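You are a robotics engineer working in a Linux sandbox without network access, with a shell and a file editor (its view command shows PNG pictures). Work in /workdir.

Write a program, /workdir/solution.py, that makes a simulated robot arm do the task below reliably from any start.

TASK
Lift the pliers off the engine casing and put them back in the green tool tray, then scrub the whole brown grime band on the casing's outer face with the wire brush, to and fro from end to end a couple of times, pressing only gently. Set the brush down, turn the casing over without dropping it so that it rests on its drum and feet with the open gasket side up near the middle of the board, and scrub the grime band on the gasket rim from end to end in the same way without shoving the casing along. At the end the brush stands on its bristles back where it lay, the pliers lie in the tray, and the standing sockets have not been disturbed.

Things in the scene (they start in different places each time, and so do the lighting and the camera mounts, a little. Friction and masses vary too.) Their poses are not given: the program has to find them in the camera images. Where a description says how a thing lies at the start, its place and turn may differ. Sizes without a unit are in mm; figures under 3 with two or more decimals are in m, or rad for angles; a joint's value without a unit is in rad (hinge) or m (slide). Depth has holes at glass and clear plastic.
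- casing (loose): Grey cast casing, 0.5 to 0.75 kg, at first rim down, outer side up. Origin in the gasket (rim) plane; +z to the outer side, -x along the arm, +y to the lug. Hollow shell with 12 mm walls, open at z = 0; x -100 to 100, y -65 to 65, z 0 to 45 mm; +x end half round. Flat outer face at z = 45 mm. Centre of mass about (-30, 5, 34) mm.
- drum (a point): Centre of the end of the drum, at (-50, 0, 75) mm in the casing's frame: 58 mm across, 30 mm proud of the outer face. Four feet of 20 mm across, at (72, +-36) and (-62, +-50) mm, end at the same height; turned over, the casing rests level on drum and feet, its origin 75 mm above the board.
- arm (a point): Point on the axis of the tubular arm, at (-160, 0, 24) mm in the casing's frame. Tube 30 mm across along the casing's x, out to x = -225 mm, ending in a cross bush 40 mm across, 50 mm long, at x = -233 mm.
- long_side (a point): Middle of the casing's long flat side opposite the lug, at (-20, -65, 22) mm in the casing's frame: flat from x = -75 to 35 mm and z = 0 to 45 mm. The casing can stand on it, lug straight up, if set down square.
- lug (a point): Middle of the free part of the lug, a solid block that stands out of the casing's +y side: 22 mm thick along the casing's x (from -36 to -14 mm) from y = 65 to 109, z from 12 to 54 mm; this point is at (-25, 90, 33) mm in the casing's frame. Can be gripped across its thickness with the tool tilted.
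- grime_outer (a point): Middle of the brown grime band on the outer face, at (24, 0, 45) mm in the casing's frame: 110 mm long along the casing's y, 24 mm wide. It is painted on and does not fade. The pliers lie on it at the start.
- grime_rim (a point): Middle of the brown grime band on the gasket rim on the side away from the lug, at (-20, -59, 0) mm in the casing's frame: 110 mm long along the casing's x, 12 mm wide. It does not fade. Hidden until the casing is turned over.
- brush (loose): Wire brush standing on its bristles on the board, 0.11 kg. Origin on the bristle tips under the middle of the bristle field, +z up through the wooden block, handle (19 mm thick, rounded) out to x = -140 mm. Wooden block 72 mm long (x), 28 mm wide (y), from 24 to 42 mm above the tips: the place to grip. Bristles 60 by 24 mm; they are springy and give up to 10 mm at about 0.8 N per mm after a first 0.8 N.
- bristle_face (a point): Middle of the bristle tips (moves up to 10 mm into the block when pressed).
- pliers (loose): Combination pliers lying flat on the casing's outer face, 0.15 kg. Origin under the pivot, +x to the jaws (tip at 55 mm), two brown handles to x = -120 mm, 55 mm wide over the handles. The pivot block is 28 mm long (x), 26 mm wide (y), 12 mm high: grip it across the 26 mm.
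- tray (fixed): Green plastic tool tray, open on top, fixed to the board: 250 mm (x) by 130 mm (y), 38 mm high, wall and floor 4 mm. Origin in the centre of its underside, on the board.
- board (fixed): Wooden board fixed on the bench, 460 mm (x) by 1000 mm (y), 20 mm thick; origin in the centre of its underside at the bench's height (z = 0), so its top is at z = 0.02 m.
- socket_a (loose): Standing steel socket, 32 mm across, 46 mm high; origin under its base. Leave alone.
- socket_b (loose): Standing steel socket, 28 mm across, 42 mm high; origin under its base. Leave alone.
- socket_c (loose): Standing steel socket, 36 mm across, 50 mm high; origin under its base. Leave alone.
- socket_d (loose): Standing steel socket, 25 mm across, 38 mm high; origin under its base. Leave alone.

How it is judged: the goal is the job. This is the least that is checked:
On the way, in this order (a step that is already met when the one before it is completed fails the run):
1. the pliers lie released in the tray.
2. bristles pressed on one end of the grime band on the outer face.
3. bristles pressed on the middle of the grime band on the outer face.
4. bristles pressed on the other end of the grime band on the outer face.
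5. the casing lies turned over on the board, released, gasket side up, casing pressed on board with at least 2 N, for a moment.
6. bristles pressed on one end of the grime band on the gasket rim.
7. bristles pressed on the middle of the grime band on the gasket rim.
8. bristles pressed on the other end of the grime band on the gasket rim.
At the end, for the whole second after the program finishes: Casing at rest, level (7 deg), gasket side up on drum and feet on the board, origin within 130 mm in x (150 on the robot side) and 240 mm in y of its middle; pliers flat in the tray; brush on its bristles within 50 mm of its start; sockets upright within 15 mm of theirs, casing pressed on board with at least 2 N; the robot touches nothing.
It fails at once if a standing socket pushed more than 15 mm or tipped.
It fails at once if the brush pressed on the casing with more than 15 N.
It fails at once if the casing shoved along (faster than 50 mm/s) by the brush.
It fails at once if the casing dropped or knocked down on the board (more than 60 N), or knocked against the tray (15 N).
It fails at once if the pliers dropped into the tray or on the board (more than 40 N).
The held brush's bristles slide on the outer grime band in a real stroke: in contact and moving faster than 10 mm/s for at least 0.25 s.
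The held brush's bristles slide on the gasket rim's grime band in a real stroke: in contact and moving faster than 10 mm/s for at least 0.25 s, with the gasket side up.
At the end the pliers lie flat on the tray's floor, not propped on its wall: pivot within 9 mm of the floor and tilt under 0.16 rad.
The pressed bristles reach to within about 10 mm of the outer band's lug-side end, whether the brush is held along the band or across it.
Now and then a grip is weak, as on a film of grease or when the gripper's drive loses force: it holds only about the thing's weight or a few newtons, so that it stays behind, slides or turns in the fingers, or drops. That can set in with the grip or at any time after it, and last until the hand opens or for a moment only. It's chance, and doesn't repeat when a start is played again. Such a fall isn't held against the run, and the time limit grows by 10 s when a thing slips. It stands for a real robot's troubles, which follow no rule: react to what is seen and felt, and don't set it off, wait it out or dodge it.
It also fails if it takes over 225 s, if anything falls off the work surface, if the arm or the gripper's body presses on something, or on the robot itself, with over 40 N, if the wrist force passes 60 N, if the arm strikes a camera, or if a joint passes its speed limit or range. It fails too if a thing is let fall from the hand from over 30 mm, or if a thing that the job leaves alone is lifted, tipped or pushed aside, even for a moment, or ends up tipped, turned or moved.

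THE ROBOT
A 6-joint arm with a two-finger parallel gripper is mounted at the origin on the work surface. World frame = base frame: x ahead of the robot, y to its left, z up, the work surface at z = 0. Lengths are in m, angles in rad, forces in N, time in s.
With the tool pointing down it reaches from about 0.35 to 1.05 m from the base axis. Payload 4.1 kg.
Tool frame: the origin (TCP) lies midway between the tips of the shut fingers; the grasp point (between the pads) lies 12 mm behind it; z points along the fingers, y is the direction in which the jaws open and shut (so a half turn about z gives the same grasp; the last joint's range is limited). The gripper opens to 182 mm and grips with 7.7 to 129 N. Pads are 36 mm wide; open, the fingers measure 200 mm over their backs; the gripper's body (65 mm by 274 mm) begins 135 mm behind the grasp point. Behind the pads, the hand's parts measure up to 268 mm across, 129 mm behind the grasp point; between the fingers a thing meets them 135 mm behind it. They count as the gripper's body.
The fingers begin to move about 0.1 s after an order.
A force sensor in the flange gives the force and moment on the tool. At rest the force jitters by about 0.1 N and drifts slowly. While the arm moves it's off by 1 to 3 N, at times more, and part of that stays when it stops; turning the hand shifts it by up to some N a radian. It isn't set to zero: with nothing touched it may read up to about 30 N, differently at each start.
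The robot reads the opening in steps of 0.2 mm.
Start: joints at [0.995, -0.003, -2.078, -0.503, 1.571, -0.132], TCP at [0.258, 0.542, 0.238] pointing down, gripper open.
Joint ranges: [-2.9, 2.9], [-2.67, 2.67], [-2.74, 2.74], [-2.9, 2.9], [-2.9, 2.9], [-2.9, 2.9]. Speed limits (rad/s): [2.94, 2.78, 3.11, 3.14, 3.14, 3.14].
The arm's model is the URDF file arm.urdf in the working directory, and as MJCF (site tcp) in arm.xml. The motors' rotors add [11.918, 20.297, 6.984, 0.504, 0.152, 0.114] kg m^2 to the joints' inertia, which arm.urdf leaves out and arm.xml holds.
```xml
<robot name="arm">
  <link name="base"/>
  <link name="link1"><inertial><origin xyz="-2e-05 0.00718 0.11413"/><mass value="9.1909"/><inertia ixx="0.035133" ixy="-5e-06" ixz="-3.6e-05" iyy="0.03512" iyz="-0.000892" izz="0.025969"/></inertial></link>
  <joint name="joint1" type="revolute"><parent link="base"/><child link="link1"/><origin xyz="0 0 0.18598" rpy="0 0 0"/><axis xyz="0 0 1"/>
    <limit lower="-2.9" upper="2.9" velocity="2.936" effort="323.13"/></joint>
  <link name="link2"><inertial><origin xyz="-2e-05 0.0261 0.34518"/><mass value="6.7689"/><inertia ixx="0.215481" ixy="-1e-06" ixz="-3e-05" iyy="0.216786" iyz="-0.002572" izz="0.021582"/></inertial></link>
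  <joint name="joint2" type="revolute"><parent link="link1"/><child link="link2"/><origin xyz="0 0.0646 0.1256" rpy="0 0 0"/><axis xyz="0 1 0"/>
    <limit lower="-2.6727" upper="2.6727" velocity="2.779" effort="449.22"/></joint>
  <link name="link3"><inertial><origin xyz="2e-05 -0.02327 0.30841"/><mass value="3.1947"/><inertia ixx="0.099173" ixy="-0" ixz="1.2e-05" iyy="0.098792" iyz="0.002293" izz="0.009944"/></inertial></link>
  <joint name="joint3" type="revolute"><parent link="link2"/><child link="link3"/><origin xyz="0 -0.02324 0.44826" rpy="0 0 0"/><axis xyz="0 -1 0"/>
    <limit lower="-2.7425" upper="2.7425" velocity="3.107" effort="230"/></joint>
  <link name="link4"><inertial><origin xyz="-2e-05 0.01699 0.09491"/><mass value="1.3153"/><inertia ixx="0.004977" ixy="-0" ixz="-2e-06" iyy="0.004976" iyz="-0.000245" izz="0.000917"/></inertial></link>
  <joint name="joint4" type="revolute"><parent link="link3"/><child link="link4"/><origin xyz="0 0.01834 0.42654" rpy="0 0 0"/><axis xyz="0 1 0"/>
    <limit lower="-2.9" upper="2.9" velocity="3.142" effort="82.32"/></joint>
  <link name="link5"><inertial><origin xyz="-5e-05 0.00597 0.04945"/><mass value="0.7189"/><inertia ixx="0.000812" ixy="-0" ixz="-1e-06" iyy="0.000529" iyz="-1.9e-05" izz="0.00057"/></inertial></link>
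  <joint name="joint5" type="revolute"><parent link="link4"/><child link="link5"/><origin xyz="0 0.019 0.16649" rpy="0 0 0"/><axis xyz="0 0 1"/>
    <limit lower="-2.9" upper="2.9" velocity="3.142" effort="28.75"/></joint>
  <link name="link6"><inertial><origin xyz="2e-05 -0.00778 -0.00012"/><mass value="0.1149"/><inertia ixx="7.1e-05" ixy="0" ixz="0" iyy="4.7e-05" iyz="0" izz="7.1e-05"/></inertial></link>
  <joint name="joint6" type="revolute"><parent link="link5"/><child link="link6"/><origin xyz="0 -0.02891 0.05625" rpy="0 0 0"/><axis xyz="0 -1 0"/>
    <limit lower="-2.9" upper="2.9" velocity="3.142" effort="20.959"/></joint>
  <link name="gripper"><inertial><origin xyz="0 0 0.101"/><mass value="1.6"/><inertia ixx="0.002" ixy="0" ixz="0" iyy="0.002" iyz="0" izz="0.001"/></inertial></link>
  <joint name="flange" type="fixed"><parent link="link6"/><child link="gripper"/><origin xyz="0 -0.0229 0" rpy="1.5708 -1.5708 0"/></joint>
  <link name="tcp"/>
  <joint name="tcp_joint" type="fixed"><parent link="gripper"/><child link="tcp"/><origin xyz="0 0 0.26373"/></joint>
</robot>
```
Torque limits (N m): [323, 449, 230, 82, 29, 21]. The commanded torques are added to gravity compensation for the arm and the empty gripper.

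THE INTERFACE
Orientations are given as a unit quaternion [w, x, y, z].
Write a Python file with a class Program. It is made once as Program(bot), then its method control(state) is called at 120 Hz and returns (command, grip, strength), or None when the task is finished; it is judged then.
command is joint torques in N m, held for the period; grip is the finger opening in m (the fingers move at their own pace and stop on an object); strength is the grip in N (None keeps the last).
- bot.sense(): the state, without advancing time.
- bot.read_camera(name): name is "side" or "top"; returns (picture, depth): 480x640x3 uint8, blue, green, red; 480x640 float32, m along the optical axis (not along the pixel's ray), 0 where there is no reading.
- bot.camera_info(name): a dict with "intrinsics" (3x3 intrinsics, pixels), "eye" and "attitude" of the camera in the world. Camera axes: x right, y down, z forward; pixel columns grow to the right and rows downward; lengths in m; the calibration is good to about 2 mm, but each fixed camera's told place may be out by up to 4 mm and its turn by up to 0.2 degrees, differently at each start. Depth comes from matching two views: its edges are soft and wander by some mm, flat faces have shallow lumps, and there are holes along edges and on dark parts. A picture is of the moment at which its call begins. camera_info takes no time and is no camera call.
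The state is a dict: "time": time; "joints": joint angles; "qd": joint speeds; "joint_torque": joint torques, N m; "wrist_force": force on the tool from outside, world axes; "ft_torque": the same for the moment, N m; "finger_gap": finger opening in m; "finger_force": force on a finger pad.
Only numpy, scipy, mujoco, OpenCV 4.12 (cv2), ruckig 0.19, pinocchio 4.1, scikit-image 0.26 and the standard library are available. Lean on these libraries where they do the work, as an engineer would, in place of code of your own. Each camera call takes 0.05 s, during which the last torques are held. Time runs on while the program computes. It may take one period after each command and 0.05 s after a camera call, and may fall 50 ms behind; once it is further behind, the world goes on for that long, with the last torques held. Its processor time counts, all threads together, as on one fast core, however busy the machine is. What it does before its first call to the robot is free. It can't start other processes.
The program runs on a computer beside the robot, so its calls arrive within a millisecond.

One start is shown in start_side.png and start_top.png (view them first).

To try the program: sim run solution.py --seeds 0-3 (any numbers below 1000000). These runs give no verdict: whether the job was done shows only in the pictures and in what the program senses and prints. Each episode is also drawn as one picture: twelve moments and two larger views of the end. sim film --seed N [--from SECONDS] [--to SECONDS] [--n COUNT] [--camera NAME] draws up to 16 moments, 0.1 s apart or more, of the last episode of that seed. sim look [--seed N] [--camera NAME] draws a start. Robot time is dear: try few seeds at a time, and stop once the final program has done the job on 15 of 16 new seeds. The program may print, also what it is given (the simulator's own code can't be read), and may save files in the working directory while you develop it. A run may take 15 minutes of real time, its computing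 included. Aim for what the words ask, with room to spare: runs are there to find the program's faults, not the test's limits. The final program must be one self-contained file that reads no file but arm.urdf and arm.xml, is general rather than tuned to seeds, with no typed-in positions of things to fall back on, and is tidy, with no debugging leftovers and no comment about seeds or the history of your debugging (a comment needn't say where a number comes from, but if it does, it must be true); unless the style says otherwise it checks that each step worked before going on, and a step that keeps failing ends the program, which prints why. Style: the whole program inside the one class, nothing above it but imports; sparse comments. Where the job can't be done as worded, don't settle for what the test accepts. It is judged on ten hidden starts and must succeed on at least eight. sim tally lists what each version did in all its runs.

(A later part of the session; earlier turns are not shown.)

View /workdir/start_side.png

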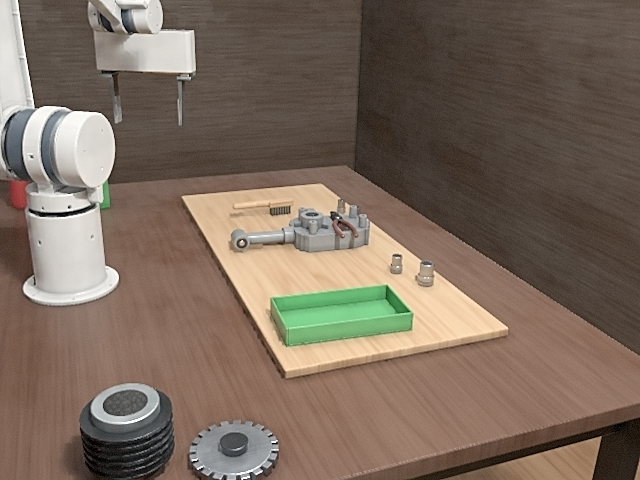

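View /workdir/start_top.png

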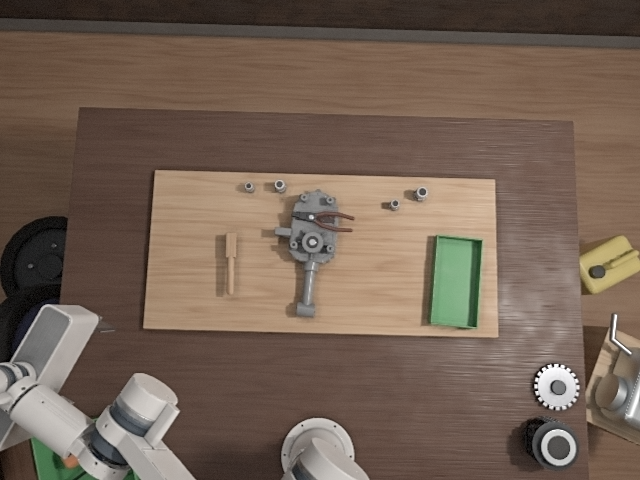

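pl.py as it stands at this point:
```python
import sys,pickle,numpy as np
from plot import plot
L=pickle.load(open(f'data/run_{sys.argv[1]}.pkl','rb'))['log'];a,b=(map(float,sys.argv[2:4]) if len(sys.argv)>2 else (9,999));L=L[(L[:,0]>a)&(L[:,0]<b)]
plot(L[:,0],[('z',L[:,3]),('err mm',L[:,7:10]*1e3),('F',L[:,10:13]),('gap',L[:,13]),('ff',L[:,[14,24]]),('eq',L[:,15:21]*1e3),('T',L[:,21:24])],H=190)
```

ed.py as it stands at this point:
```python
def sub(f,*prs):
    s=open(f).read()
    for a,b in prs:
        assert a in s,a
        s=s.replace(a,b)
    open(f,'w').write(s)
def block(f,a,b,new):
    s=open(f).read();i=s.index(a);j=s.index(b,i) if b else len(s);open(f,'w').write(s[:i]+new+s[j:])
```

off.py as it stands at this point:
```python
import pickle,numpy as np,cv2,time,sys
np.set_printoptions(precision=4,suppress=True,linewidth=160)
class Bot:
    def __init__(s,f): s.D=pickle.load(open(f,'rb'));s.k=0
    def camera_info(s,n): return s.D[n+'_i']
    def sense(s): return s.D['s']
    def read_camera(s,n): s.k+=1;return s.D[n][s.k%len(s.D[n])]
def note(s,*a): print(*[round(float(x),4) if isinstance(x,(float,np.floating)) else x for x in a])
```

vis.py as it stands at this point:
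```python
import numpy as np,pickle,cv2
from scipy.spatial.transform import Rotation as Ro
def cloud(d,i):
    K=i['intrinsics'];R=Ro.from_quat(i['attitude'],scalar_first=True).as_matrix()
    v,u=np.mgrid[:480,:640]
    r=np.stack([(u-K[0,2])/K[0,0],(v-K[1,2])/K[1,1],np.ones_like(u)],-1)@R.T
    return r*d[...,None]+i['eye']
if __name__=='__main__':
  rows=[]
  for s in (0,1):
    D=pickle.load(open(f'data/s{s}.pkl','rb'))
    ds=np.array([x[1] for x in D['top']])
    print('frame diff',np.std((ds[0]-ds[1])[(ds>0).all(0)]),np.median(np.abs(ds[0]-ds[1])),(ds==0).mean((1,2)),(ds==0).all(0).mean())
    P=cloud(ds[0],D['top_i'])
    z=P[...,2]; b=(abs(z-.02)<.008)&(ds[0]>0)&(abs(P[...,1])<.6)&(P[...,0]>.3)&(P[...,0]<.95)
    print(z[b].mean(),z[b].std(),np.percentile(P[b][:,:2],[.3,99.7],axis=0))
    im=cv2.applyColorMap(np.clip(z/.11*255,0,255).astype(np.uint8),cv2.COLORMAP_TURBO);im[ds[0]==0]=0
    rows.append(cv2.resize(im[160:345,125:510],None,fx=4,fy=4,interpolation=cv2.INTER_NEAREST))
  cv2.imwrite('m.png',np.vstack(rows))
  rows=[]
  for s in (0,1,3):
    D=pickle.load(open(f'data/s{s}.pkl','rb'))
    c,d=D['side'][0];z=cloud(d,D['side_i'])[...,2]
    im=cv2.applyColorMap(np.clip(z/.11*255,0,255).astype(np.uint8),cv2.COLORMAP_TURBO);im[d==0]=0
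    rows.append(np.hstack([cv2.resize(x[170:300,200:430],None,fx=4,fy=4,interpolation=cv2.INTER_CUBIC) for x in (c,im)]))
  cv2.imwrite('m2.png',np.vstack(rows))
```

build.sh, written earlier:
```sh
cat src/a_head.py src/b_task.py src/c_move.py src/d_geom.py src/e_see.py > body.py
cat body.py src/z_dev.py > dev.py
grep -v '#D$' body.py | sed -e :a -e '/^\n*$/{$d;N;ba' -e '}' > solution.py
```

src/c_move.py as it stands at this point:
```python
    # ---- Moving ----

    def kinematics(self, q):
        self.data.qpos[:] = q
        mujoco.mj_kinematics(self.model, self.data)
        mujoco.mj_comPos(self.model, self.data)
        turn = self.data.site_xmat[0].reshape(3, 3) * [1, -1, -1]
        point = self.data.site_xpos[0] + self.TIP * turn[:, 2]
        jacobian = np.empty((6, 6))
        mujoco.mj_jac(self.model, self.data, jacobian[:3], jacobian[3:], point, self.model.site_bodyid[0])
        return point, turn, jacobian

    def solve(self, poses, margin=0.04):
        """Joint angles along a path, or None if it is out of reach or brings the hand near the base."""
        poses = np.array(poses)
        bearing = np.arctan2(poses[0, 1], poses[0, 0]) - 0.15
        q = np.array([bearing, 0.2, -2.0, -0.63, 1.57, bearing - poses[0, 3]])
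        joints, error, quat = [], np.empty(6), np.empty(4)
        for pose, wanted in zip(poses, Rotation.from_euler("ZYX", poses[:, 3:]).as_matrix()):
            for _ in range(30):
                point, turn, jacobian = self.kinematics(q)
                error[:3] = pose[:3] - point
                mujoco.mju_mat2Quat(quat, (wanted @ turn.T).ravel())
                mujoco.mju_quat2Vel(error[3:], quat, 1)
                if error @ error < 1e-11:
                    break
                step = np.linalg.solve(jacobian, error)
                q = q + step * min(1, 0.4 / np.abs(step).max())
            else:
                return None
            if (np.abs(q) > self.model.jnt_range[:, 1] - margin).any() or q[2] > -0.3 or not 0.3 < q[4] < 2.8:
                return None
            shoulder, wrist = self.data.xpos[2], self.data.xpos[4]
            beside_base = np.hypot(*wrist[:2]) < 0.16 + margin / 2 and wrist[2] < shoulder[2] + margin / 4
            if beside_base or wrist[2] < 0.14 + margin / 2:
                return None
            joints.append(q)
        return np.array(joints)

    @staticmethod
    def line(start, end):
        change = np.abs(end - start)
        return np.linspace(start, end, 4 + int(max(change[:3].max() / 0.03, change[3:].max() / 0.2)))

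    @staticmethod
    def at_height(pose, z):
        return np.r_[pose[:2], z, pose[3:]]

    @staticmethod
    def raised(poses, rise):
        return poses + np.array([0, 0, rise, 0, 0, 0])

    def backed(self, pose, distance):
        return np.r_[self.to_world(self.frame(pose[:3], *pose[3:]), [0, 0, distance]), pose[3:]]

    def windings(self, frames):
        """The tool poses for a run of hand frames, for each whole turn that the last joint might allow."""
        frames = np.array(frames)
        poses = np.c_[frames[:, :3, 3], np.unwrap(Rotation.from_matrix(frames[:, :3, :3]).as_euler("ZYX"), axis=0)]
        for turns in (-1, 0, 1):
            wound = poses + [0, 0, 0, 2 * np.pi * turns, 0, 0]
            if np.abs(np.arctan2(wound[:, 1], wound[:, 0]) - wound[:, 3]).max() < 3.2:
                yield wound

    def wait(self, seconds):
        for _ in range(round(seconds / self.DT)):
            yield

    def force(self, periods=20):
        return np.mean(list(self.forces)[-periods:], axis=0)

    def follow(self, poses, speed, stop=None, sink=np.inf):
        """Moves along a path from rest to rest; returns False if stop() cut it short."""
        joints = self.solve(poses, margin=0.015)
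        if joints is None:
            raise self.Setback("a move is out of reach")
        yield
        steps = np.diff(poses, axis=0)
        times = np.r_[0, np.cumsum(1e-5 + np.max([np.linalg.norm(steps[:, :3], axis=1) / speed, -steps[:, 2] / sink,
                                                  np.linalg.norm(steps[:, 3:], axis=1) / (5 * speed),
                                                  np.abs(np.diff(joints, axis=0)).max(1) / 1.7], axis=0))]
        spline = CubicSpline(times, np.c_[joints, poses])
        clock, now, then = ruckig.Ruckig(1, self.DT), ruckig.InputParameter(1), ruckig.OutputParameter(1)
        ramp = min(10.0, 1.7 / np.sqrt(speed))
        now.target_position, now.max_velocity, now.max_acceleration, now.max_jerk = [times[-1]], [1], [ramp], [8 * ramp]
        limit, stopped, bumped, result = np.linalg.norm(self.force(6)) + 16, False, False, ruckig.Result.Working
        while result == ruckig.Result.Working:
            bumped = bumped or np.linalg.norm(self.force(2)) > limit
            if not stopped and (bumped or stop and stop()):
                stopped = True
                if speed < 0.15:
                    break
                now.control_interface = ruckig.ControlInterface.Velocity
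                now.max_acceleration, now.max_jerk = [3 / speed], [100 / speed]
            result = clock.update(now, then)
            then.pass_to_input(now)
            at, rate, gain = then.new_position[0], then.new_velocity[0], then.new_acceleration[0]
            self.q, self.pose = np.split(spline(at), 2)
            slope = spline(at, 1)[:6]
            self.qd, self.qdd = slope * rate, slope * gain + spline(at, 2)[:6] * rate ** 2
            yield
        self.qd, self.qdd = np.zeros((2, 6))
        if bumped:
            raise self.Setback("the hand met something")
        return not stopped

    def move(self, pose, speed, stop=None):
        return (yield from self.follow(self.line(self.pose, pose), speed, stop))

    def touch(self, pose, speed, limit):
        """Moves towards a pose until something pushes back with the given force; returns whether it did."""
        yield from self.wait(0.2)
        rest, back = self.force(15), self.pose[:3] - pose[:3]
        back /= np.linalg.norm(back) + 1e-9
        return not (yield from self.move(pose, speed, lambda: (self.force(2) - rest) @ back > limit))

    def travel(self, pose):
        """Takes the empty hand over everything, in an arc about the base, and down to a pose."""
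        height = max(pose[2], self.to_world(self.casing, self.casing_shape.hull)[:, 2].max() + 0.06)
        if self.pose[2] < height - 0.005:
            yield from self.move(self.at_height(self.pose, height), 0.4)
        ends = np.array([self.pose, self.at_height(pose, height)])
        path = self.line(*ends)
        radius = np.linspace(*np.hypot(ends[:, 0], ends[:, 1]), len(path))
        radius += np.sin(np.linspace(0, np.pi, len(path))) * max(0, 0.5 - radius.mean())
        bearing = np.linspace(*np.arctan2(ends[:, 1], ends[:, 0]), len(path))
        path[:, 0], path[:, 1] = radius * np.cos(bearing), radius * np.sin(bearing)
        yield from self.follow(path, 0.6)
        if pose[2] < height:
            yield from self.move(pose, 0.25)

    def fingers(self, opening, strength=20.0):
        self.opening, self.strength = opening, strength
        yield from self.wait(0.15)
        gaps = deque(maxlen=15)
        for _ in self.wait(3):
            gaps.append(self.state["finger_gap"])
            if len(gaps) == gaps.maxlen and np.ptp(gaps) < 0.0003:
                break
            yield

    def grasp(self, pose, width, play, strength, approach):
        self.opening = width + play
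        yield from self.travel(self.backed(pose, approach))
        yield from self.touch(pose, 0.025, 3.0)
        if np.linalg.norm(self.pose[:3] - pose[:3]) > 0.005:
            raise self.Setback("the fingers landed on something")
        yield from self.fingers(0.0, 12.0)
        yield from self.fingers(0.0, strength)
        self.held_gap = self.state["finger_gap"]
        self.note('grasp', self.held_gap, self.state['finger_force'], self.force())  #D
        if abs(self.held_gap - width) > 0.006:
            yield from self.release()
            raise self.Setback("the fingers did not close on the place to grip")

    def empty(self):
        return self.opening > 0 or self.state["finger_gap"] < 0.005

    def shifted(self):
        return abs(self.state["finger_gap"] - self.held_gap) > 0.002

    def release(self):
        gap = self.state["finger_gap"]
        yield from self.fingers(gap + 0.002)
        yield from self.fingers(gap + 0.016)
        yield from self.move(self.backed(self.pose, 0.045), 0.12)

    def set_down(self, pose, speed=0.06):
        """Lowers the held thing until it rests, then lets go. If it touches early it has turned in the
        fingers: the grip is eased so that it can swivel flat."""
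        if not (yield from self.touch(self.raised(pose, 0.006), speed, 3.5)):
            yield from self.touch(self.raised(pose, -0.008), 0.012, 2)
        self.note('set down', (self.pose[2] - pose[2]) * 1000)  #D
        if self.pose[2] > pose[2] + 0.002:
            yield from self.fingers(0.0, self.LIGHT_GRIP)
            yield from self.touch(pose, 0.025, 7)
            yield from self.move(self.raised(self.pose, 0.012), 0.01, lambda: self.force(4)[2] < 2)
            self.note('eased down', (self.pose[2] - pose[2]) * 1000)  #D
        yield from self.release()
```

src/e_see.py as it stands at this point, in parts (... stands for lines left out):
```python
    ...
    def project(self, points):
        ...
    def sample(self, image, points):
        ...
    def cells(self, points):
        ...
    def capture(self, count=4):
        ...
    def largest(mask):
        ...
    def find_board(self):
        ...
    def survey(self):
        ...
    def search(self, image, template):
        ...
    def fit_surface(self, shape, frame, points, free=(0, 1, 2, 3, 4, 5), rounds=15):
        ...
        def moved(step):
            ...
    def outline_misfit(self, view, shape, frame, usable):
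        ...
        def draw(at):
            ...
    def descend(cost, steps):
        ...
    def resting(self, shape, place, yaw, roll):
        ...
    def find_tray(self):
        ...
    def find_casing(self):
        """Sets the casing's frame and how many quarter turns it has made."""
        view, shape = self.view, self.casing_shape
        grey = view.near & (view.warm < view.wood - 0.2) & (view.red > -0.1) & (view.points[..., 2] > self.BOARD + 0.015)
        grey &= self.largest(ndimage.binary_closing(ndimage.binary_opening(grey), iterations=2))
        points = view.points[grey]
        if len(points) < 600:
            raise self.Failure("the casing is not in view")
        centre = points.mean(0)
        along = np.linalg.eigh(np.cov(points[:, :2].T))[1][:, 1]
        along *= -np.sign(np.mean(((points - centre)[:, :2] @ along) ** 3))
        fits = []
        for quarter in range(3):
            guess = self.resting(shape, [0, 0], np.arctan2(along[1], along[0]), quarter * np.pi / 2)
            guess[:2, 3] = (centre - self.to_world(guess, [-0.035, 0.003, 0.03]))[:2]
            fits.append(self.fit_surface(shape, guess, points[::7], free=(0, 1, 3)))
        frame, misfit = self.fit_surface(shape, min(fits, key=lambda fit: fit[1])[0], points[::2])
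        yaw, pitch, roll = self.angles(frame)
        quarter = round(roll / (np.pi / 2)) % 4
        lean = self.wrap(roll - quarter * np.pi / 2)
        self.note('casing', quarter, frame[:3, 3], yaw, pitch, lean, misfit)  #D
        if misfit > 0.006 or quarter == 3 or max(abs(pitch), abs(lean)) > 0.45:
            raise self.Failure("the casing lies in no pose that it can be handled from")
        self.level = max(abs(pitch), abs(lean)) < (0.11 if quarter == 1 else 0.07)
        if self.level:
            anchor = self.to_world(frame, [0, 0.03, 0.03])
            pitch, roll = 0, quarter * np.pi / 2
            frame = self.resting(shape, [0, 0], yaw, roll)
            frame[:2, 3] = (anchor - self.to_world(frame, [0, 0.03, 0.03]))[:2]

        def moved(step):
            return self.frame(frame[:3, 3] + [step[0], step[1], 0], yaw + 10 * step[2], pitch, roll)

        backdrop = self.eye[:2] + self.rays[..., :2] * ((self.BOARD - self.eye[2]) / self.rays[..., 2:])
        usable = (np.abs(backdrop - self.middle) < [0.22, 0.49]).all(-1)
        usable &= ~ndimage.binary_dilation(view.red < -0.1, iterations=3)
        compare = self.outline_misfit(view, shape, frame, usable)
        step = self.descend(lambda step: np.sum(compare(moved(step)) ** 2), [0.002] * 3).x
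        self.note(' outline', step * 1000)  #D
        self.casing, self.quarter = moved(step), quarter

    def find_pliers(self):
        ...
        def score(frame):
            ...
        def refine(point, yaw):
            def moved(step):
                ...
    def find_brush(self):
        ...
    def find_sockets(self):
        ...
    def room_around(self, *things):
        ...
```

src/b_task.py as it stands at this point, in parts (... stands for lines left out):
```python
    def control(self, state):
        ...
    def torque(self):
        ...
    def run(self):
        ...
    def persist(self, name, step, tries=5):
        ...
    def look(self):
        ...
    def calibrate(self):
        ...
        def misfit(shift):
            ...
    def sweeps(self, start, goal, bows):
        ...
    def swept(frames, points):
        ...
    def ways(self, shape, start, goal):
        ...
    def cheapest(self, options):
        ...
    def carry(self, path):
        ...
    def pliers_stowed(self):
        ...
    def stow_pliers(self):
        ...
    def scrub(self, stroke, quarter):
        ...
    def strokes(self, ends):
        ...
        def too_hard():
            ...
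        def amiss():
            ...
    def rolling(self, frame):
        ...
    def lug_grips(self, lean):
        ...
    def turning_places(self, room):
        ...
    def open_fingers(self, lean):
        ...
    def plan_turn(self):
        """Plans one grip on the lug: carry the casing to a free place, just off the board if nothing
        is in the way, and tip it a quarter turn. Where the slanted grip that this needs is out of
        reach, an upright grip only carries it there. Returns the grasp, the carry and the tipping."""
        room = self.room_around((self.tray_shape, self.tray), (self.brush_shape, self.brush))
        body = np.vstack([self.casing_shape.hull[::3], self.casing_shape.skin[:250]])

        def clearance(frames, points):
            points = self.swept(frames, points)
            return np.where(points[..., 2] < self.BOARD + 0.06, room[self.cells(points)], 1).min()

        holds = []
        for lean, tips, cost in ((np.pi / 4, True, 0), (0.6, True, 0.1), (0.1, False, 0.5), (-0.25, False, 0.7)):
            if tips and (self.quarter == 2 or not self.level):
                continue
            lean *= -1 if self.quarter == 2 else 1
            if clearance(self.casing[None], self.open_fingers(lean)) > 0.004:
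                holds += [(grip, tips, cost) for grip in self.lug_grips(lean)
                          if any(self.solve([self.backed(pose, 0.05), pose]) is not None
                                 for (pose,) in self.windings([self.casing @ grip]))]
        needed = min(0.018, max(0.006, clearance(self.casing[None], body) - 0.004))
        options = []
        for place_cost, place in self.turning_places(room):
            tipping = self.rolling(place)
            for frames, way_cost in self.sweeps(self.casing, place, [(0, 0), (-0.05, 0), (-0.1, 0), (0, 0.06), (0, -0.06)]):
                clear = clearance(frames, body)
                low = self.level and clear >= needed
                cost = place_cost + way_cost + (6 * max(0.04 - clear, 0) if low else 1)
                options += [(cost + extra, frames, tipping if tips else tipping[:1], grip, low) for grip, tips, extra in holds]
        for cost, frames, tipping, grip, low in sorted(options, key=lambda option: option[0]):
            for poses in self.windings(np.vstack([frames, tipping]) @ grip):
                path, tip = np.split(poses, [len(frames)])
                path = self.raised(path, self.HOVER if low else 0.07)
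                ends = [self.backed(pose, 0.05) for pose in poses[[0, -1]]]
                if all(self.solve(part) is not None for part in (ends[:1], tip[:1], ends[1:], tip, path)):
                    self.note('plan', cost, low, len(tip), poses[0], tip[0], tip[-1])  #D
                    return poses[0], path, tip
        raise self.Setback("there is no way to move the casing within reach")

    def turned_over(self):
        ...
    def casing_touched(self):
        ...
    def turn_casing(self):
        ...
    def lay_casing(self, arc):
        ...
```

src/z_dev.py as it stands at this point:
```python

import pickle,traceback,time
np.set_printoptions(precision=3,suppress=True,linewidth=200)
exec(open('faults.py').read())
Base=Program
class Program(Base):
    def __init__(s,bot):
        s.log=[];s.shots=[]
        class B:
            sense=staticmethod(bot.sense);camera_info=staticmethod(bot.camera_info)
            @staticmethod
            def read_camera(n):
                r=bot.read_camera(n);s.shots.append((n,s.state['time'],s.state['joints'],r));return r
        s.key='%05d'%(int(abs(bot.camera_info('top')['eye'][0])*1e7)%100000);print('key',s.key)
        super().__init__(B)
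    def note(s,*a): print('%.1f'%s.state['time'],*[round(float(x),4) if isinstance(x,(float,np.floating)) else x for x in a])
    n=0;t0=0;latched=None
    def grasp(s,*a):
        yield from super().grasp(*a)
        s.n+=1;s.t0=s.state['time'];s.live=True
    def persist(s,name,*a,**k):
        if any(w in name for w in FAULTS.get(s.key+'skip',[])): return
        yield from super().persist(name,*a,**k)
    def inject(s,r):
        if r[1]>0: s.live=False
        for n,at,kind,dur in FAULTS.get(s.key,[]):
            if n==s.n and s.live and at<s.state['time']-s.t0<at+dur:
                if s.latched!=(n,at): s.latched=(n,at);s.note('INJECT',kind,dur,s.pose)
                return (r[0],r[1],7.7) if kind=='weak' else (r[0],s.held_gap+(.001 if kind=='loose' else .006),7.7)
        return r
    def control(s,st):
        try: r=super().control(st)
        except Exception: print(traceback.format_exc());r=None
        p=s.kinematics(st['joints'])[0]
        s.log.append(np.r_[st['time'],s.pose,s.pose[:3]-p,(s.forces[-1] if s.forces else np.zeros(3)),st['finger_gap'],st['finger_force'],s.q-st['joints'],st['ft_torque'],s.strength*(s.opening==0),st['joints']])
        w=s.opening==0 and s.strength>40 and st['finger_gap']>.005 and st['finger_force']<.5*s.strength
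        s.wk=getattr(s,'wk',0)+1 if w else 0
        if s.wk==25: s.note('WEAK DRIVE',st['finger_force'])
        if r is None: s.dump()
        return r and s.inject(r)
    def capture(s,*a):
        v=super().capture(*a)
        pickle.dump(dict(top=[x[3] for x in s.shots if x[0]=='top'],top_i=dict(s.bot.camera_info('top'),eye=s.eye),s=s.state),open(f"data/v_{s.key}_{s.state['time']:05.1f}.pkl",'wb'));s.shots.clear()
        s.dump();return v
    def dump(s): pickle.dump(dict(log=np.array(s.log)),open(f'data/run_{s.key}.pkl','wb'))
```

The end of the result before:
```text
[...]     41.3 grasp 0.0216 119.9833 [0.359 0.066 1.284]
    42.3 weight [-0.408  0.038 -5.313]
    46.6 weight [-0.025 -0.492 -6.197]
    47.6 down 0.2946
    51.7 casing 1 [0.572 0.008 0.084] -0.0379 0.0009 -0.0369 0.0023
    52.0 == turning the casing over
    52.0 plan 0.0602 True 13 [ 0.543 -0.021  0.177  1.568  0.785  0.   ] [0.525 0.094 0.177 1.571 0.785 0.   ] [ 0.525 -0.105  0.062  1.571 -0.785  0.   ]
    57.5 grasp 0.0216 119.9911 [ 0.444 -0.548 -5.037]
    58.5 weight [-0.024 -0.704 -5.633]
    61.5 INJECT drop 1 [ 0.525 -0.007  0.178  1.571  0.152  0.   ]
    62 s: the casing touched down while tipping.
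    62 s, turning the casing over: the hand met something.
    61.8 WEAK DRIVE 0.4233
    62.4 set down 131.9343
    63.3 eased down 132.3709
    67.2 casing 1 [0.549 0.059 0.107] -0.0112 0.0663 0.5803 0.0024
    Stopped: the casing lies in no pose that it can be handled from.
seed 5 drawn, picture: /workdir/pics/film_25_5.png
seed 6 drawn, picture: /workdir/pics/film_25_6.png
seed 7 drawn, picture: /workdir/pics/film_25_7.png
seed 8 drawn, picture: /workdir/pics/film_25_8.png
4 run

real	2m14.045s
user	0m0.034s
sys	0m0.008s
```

```bash
cd /workdir; python pl.py 90919 58 64; sim film --seed 8 --from 61.2 --to 68.7 --n 16 --camera side
```

View /workdir/m.png

View /workdir/pics/film_25_8.png

```text
picture: /workdir/pics/part_1_8.png
```

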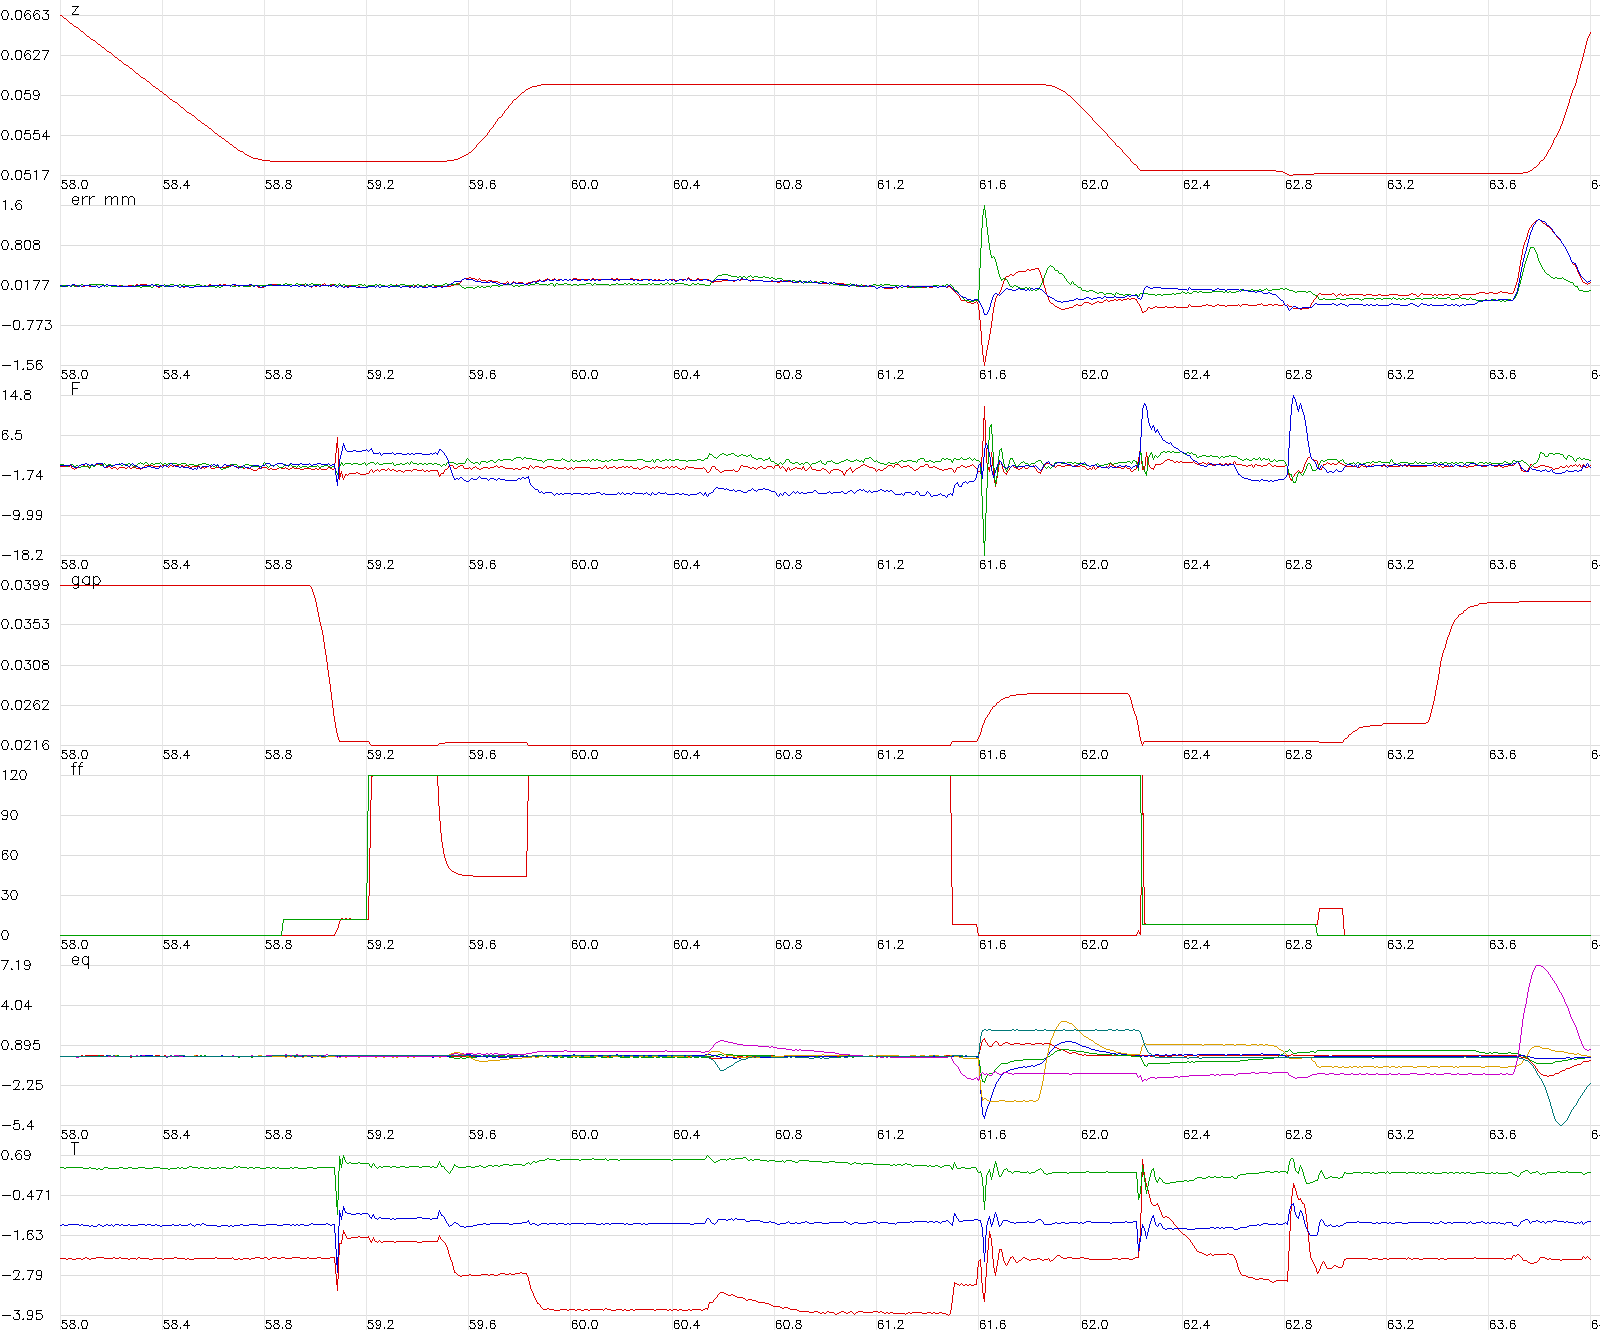

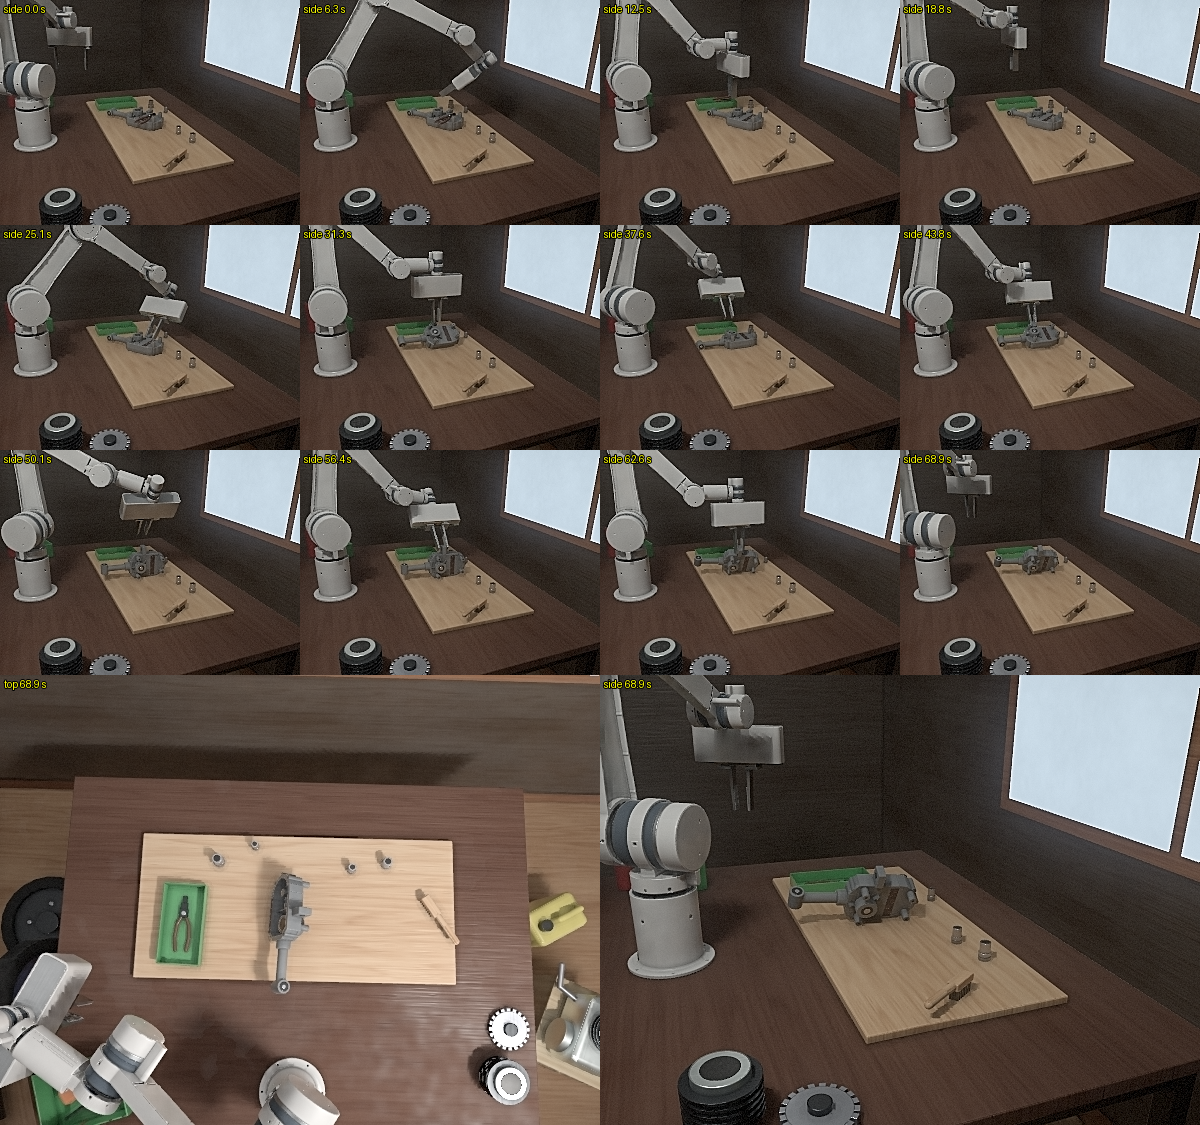

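```bash
cd /workdir; python - <<'E'
from ed import *
sub('src/c_move.py',("        if bumped:\n            raise","        if stopped:\n            yield from self.wait(0.15)\n        if bumped:\n            raise"))
sub('src/e_see.py',("quarter == 3 or max(abs(pitch), abs(lean)) > 0.45","quarter == 3 or abs(pitch) > 0.5"))
sub('src/b_task.py',("if tips and (self.quarter == 2 or not self.level):","if tips and self.quarter == 2:"),
("                clear = clearance(frames, body)\n                low = self.level and clear >= needed","""                if not self.level:
                    frames[1:, 2, 3] += np.maximum(self.BOARD - self.swept(frames[1:], body)[..., 2].min(1), 0)
                clear = clearance(frames, body)
                low = clear >= needed"""))
sub('src/z_dev.py',("    def inject(s,r):","""    def look(s):
        yield from super().look()
        if s.n>=FAULTS.get(s.key+'stop',99):
            s.find_brush();s.find_pliers();raise s.Failure('test over')
    def inject(s,r):"""),("else .006","else .01"))
E
cat > faults.py <<'E'
FAULTS={'90919':[(1,1.3,'drop',.6)],'90919skip':['pliers'],'90919stop':1,
'17460':[(1,1.5,'drop',.6)],'17460skip':['pliers'],'17460stop':1,
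'30257':[(1,2.2,'drop',.6)],'30257skip':['pliers'],'30257stop':1,
'55788':[(1,1.75,'drop',.6),(4,4,'drop',1),(6,7,'drop',1.5)],'55788skip':['outer'],'55788stop':6}
E
sh build.sh; rm data/v_*; time sim run dev.py --seeds 5-8 > o.txt; grep -v -E "outline|sockets|press [0-9]|calib|^    [05]\.[0-9] " o.txt
cat > last.py <<'E'
from off import *
import glob
from vis import cloud
r=[]
for k in sys.argv[1:]:
    D=Bot(sorted(glob.glob(f'data/v_{k}*'))[-1]).D;d=np.array([x[1] for x in D['top']]);d=d.sum(0)/np.maximum((d>0).sum(0),1)
    im=cv2.applyColorMap(np.clip(cloud(d,D['top_i'])[...,2]/.13*255,0,255).astype(np.uint8),cv2.COLORMAP_TURBO);im[d==0]=0
    r.append(cv2.resize(np.hstack([D['top'][0][0][175:345,150:490],im[175:345,150:490]]),None,fx=2.5,fy=2.5,interpolation=cv2.INTER_CUBIC))
cv2.imwrite('m.png',np.vstack(r))
E
python last.py 90919 17460 30257 55788
```

View /workdir/m.png

```text
seed 5: ran (18.21 s, 1.94 s of it while the program computed)
  peaks (forces smoothed over 0.04 s; joint_speed as a share of its limit): {'wrist_N': 4.58, 'joint_speed': 0.54}
  printed:
    key 90919
    10.3 grasp 0.0278 49.9679 [-0.225  0.635  0.294]
    11.6 INJECT drop 0.6 [ 0.491 -0.264  0.151 -0.711  0.     0.   ]
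    11.8 WEAK DRIVE 0.0
    13 s, scrubbing the outer band: it slipped out of the fingers.
    16.2 casing 0 [0.485 0.114 0.021] 2.9848 -0.0173 -0.0074 0.0023
    16.7 ends 191 125 0.1676
    16.7 brush [ 0.493 -0.233  0.02 ] [-0.885  0.01   0.   ] 364
    16.7 pliers [0.464 0.113 0.077] -1.8235 1.2226
    Stopped: test over.
seed 6: ran (18.37 s, 1.76 s of it while the program computed)
  peaks (forces smoothed over 0.04 s; joint_speed as a share of its limit): {'wrist_N': 3.72, 'joint_speed': 0.55}
  printed:
    key 17460
    10.1 grasp 0.0278 49.9714 [1.088 0.55  0.125]
    11.6 INJECT drop 0.6 [ 0.419 -0.302  0.151 -2.238  0.     0.   ]
    11.8 WEAK DRIVE 0.0
    13 s, scrubbing the outer band: it slipped out of the fingers.
    16.4 casing 0 [ 0.609 -0.145  0.021] -0.6856 -0.005 -0.0042 0.0022
    16.8 ends 120 226 0.1631
    16.8 brush [ 0.465 -0.278  0.022] [-2.215  0.135  0.   ] 390
    16.8 pliers [ 0.633 -0.154  0.077] 0.8625 0.9386
    Stopped: test over.
seed 7: ran (19.02 s, 1.83 s of it while the program computed)
  peaks (forces smoothed over 0.04 s; joint_speed as a share of its limit): {'wrist_N': 3.31, 'joint_speed': 0.55}
  printed:
    key 30257
    10.4 grasp 0.0278 49.9908 [0.069 0.663 0.558]
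    12.6 INJECT drop 0.6 [ 0.535  0.209  0.151 -0.244  0.     0.   ]
    12.8 WEAK DRIVE 0.0
    14 s, scrubbing the outer band: it slipped out of the fingers.
    17.1 casing 0 [0.63  0.1   0.021] -0.7677 -0.0118 0.0026 0.0024
    17.5 ends 217 126 0.1642
    17.5 brush [0.469 0.123 0.02 ] [ 1.506  0.041 -0.   ] 387
    17.5 pliers [0.656 0.096 0.076] 0.8068 0.9903
    Stopped: test over.
seed 8: ran (108.43 s, 3.82 s of it while the program computed)
  peaks (forces smoothed over 0.04 s; joint_speed as a share of its limit): {'wrist_N': 12.87, 'joint_speed': 0.55}
  printed:
    key 55788
    10.8 grasp 0.0259 46.4333 [-1.1   -0.49   0.879]
    12.5 INJECT drop 0.6 [0.559 0.181 0.129 0.266 0.    0.   ]
    12.7 WEAK DRIVE 0.0
    14 s, putting the pliers in the tray: it slipped out of the fingers.
    16.5 casing 0 [0.568 0.002 0.021] -0.9273 -0.0011 0.0109 0.0021
    16.9 == putting the pliers in the tray
    16.9 pliers [0.533 0.246 0.034] -0.134 1.2437
    21.8 grasp 0.0259 45.9477 [-0.836  0.044  0.308]
    26.7 set down 0.1418
    30.3 casing 0 [0.569 0.002 0.021] -0.9237 -0.0014 0.0103 0.002
    30.8 pliers [0.529 0.35  0.037] -0.0234 1.7919
    30.8 == turning the casing over
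    30.8 plan 0.1552 True 13 [ 0.625  0.076  0.053  0.649  0.785 -0.   ] [ 0.545  0.169  0.053  1.571  0.785 -0.   ] [ 0.545 -0.021  0.177  1.571 -0.785  0.   ]
    36.6 grasp 0.0216 119.9819 [0.069 0.108 2.358]
    37.6 weight [-0.352 -0.339 -4.863]
    43.5 weight [ 0.177 -0.842 -6.575]
    44.6 down -0.0388
    48.7 casing 1 [0.571 0.01  0.085] -0.0095 0.0017 -0.002 0.0024
    49.0 == turning the casing over
    49.0 plan 0.0601 True 13 [ 0.543 -0.021  0.177  1.571  0.785  0.   ] [0.525 0.094 0.177 1.571 0.785 0.   ] [ 0.525 -0.105  0.062  1.571 -0.785  0.   ]
    54.6 grasp 0.0216 119.9934 [ 0.329  0.01  -5.081]
    55.6 weight [-0.068 -0.325 -5.161]
    58.6 INJECT drop 1 [ 0.525 -0.007  0.178  1.571  0.152  0.   ]
    58.8 WEAK DRIVE 0.4531
    59 s: the casing touched down while tipping.
    68.2 down 4.7245
    72.7 casing 2 [0.547 0.004 0.097] 0.026 -0.0205 0.0357 0.0023
    73.1 == scrubbing the rim band
    73.1 ends 230 134 0.165
    73.1 brush [ 0.567 -0.416  0.02 ] [ 0.589  0.02  -0.   ] 414
    78.6 grasp 0.0278 49.9704 [-0.475 -0.848  0.209]
    101.5 set down -0.8582
    106.4 casing 2 [0.548 0.003 0.097] 0.0165 -0.0182 0.0371 0.0022
    106.9 ends 220 137 0.1631
    106.9 brush [ 0.566 -0.415  0.019] [ 0.576  0.031 -0.   ] 402
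    106.9 offsets [-0.     0.001  0.   ] [-0. -0.  0. -0. -0.  0.]
    106.9 pliers [0.529 0.35  0.037] -0.022 1.794
    Done after 107 s.
seed 5 drawn, picture: /workdir/pics/film_29_5.png
seed 6 drawn, picture: /workdir/pics/film_29_6.png
seed 7 drawn, picture: /workdir/pics/film_29_7.png
seed 8 drawn, picture: /workdir/pics/film_29_8.png
4 run

real	1m49.204s
user	0m0.031s
sys	0m0.015s
```

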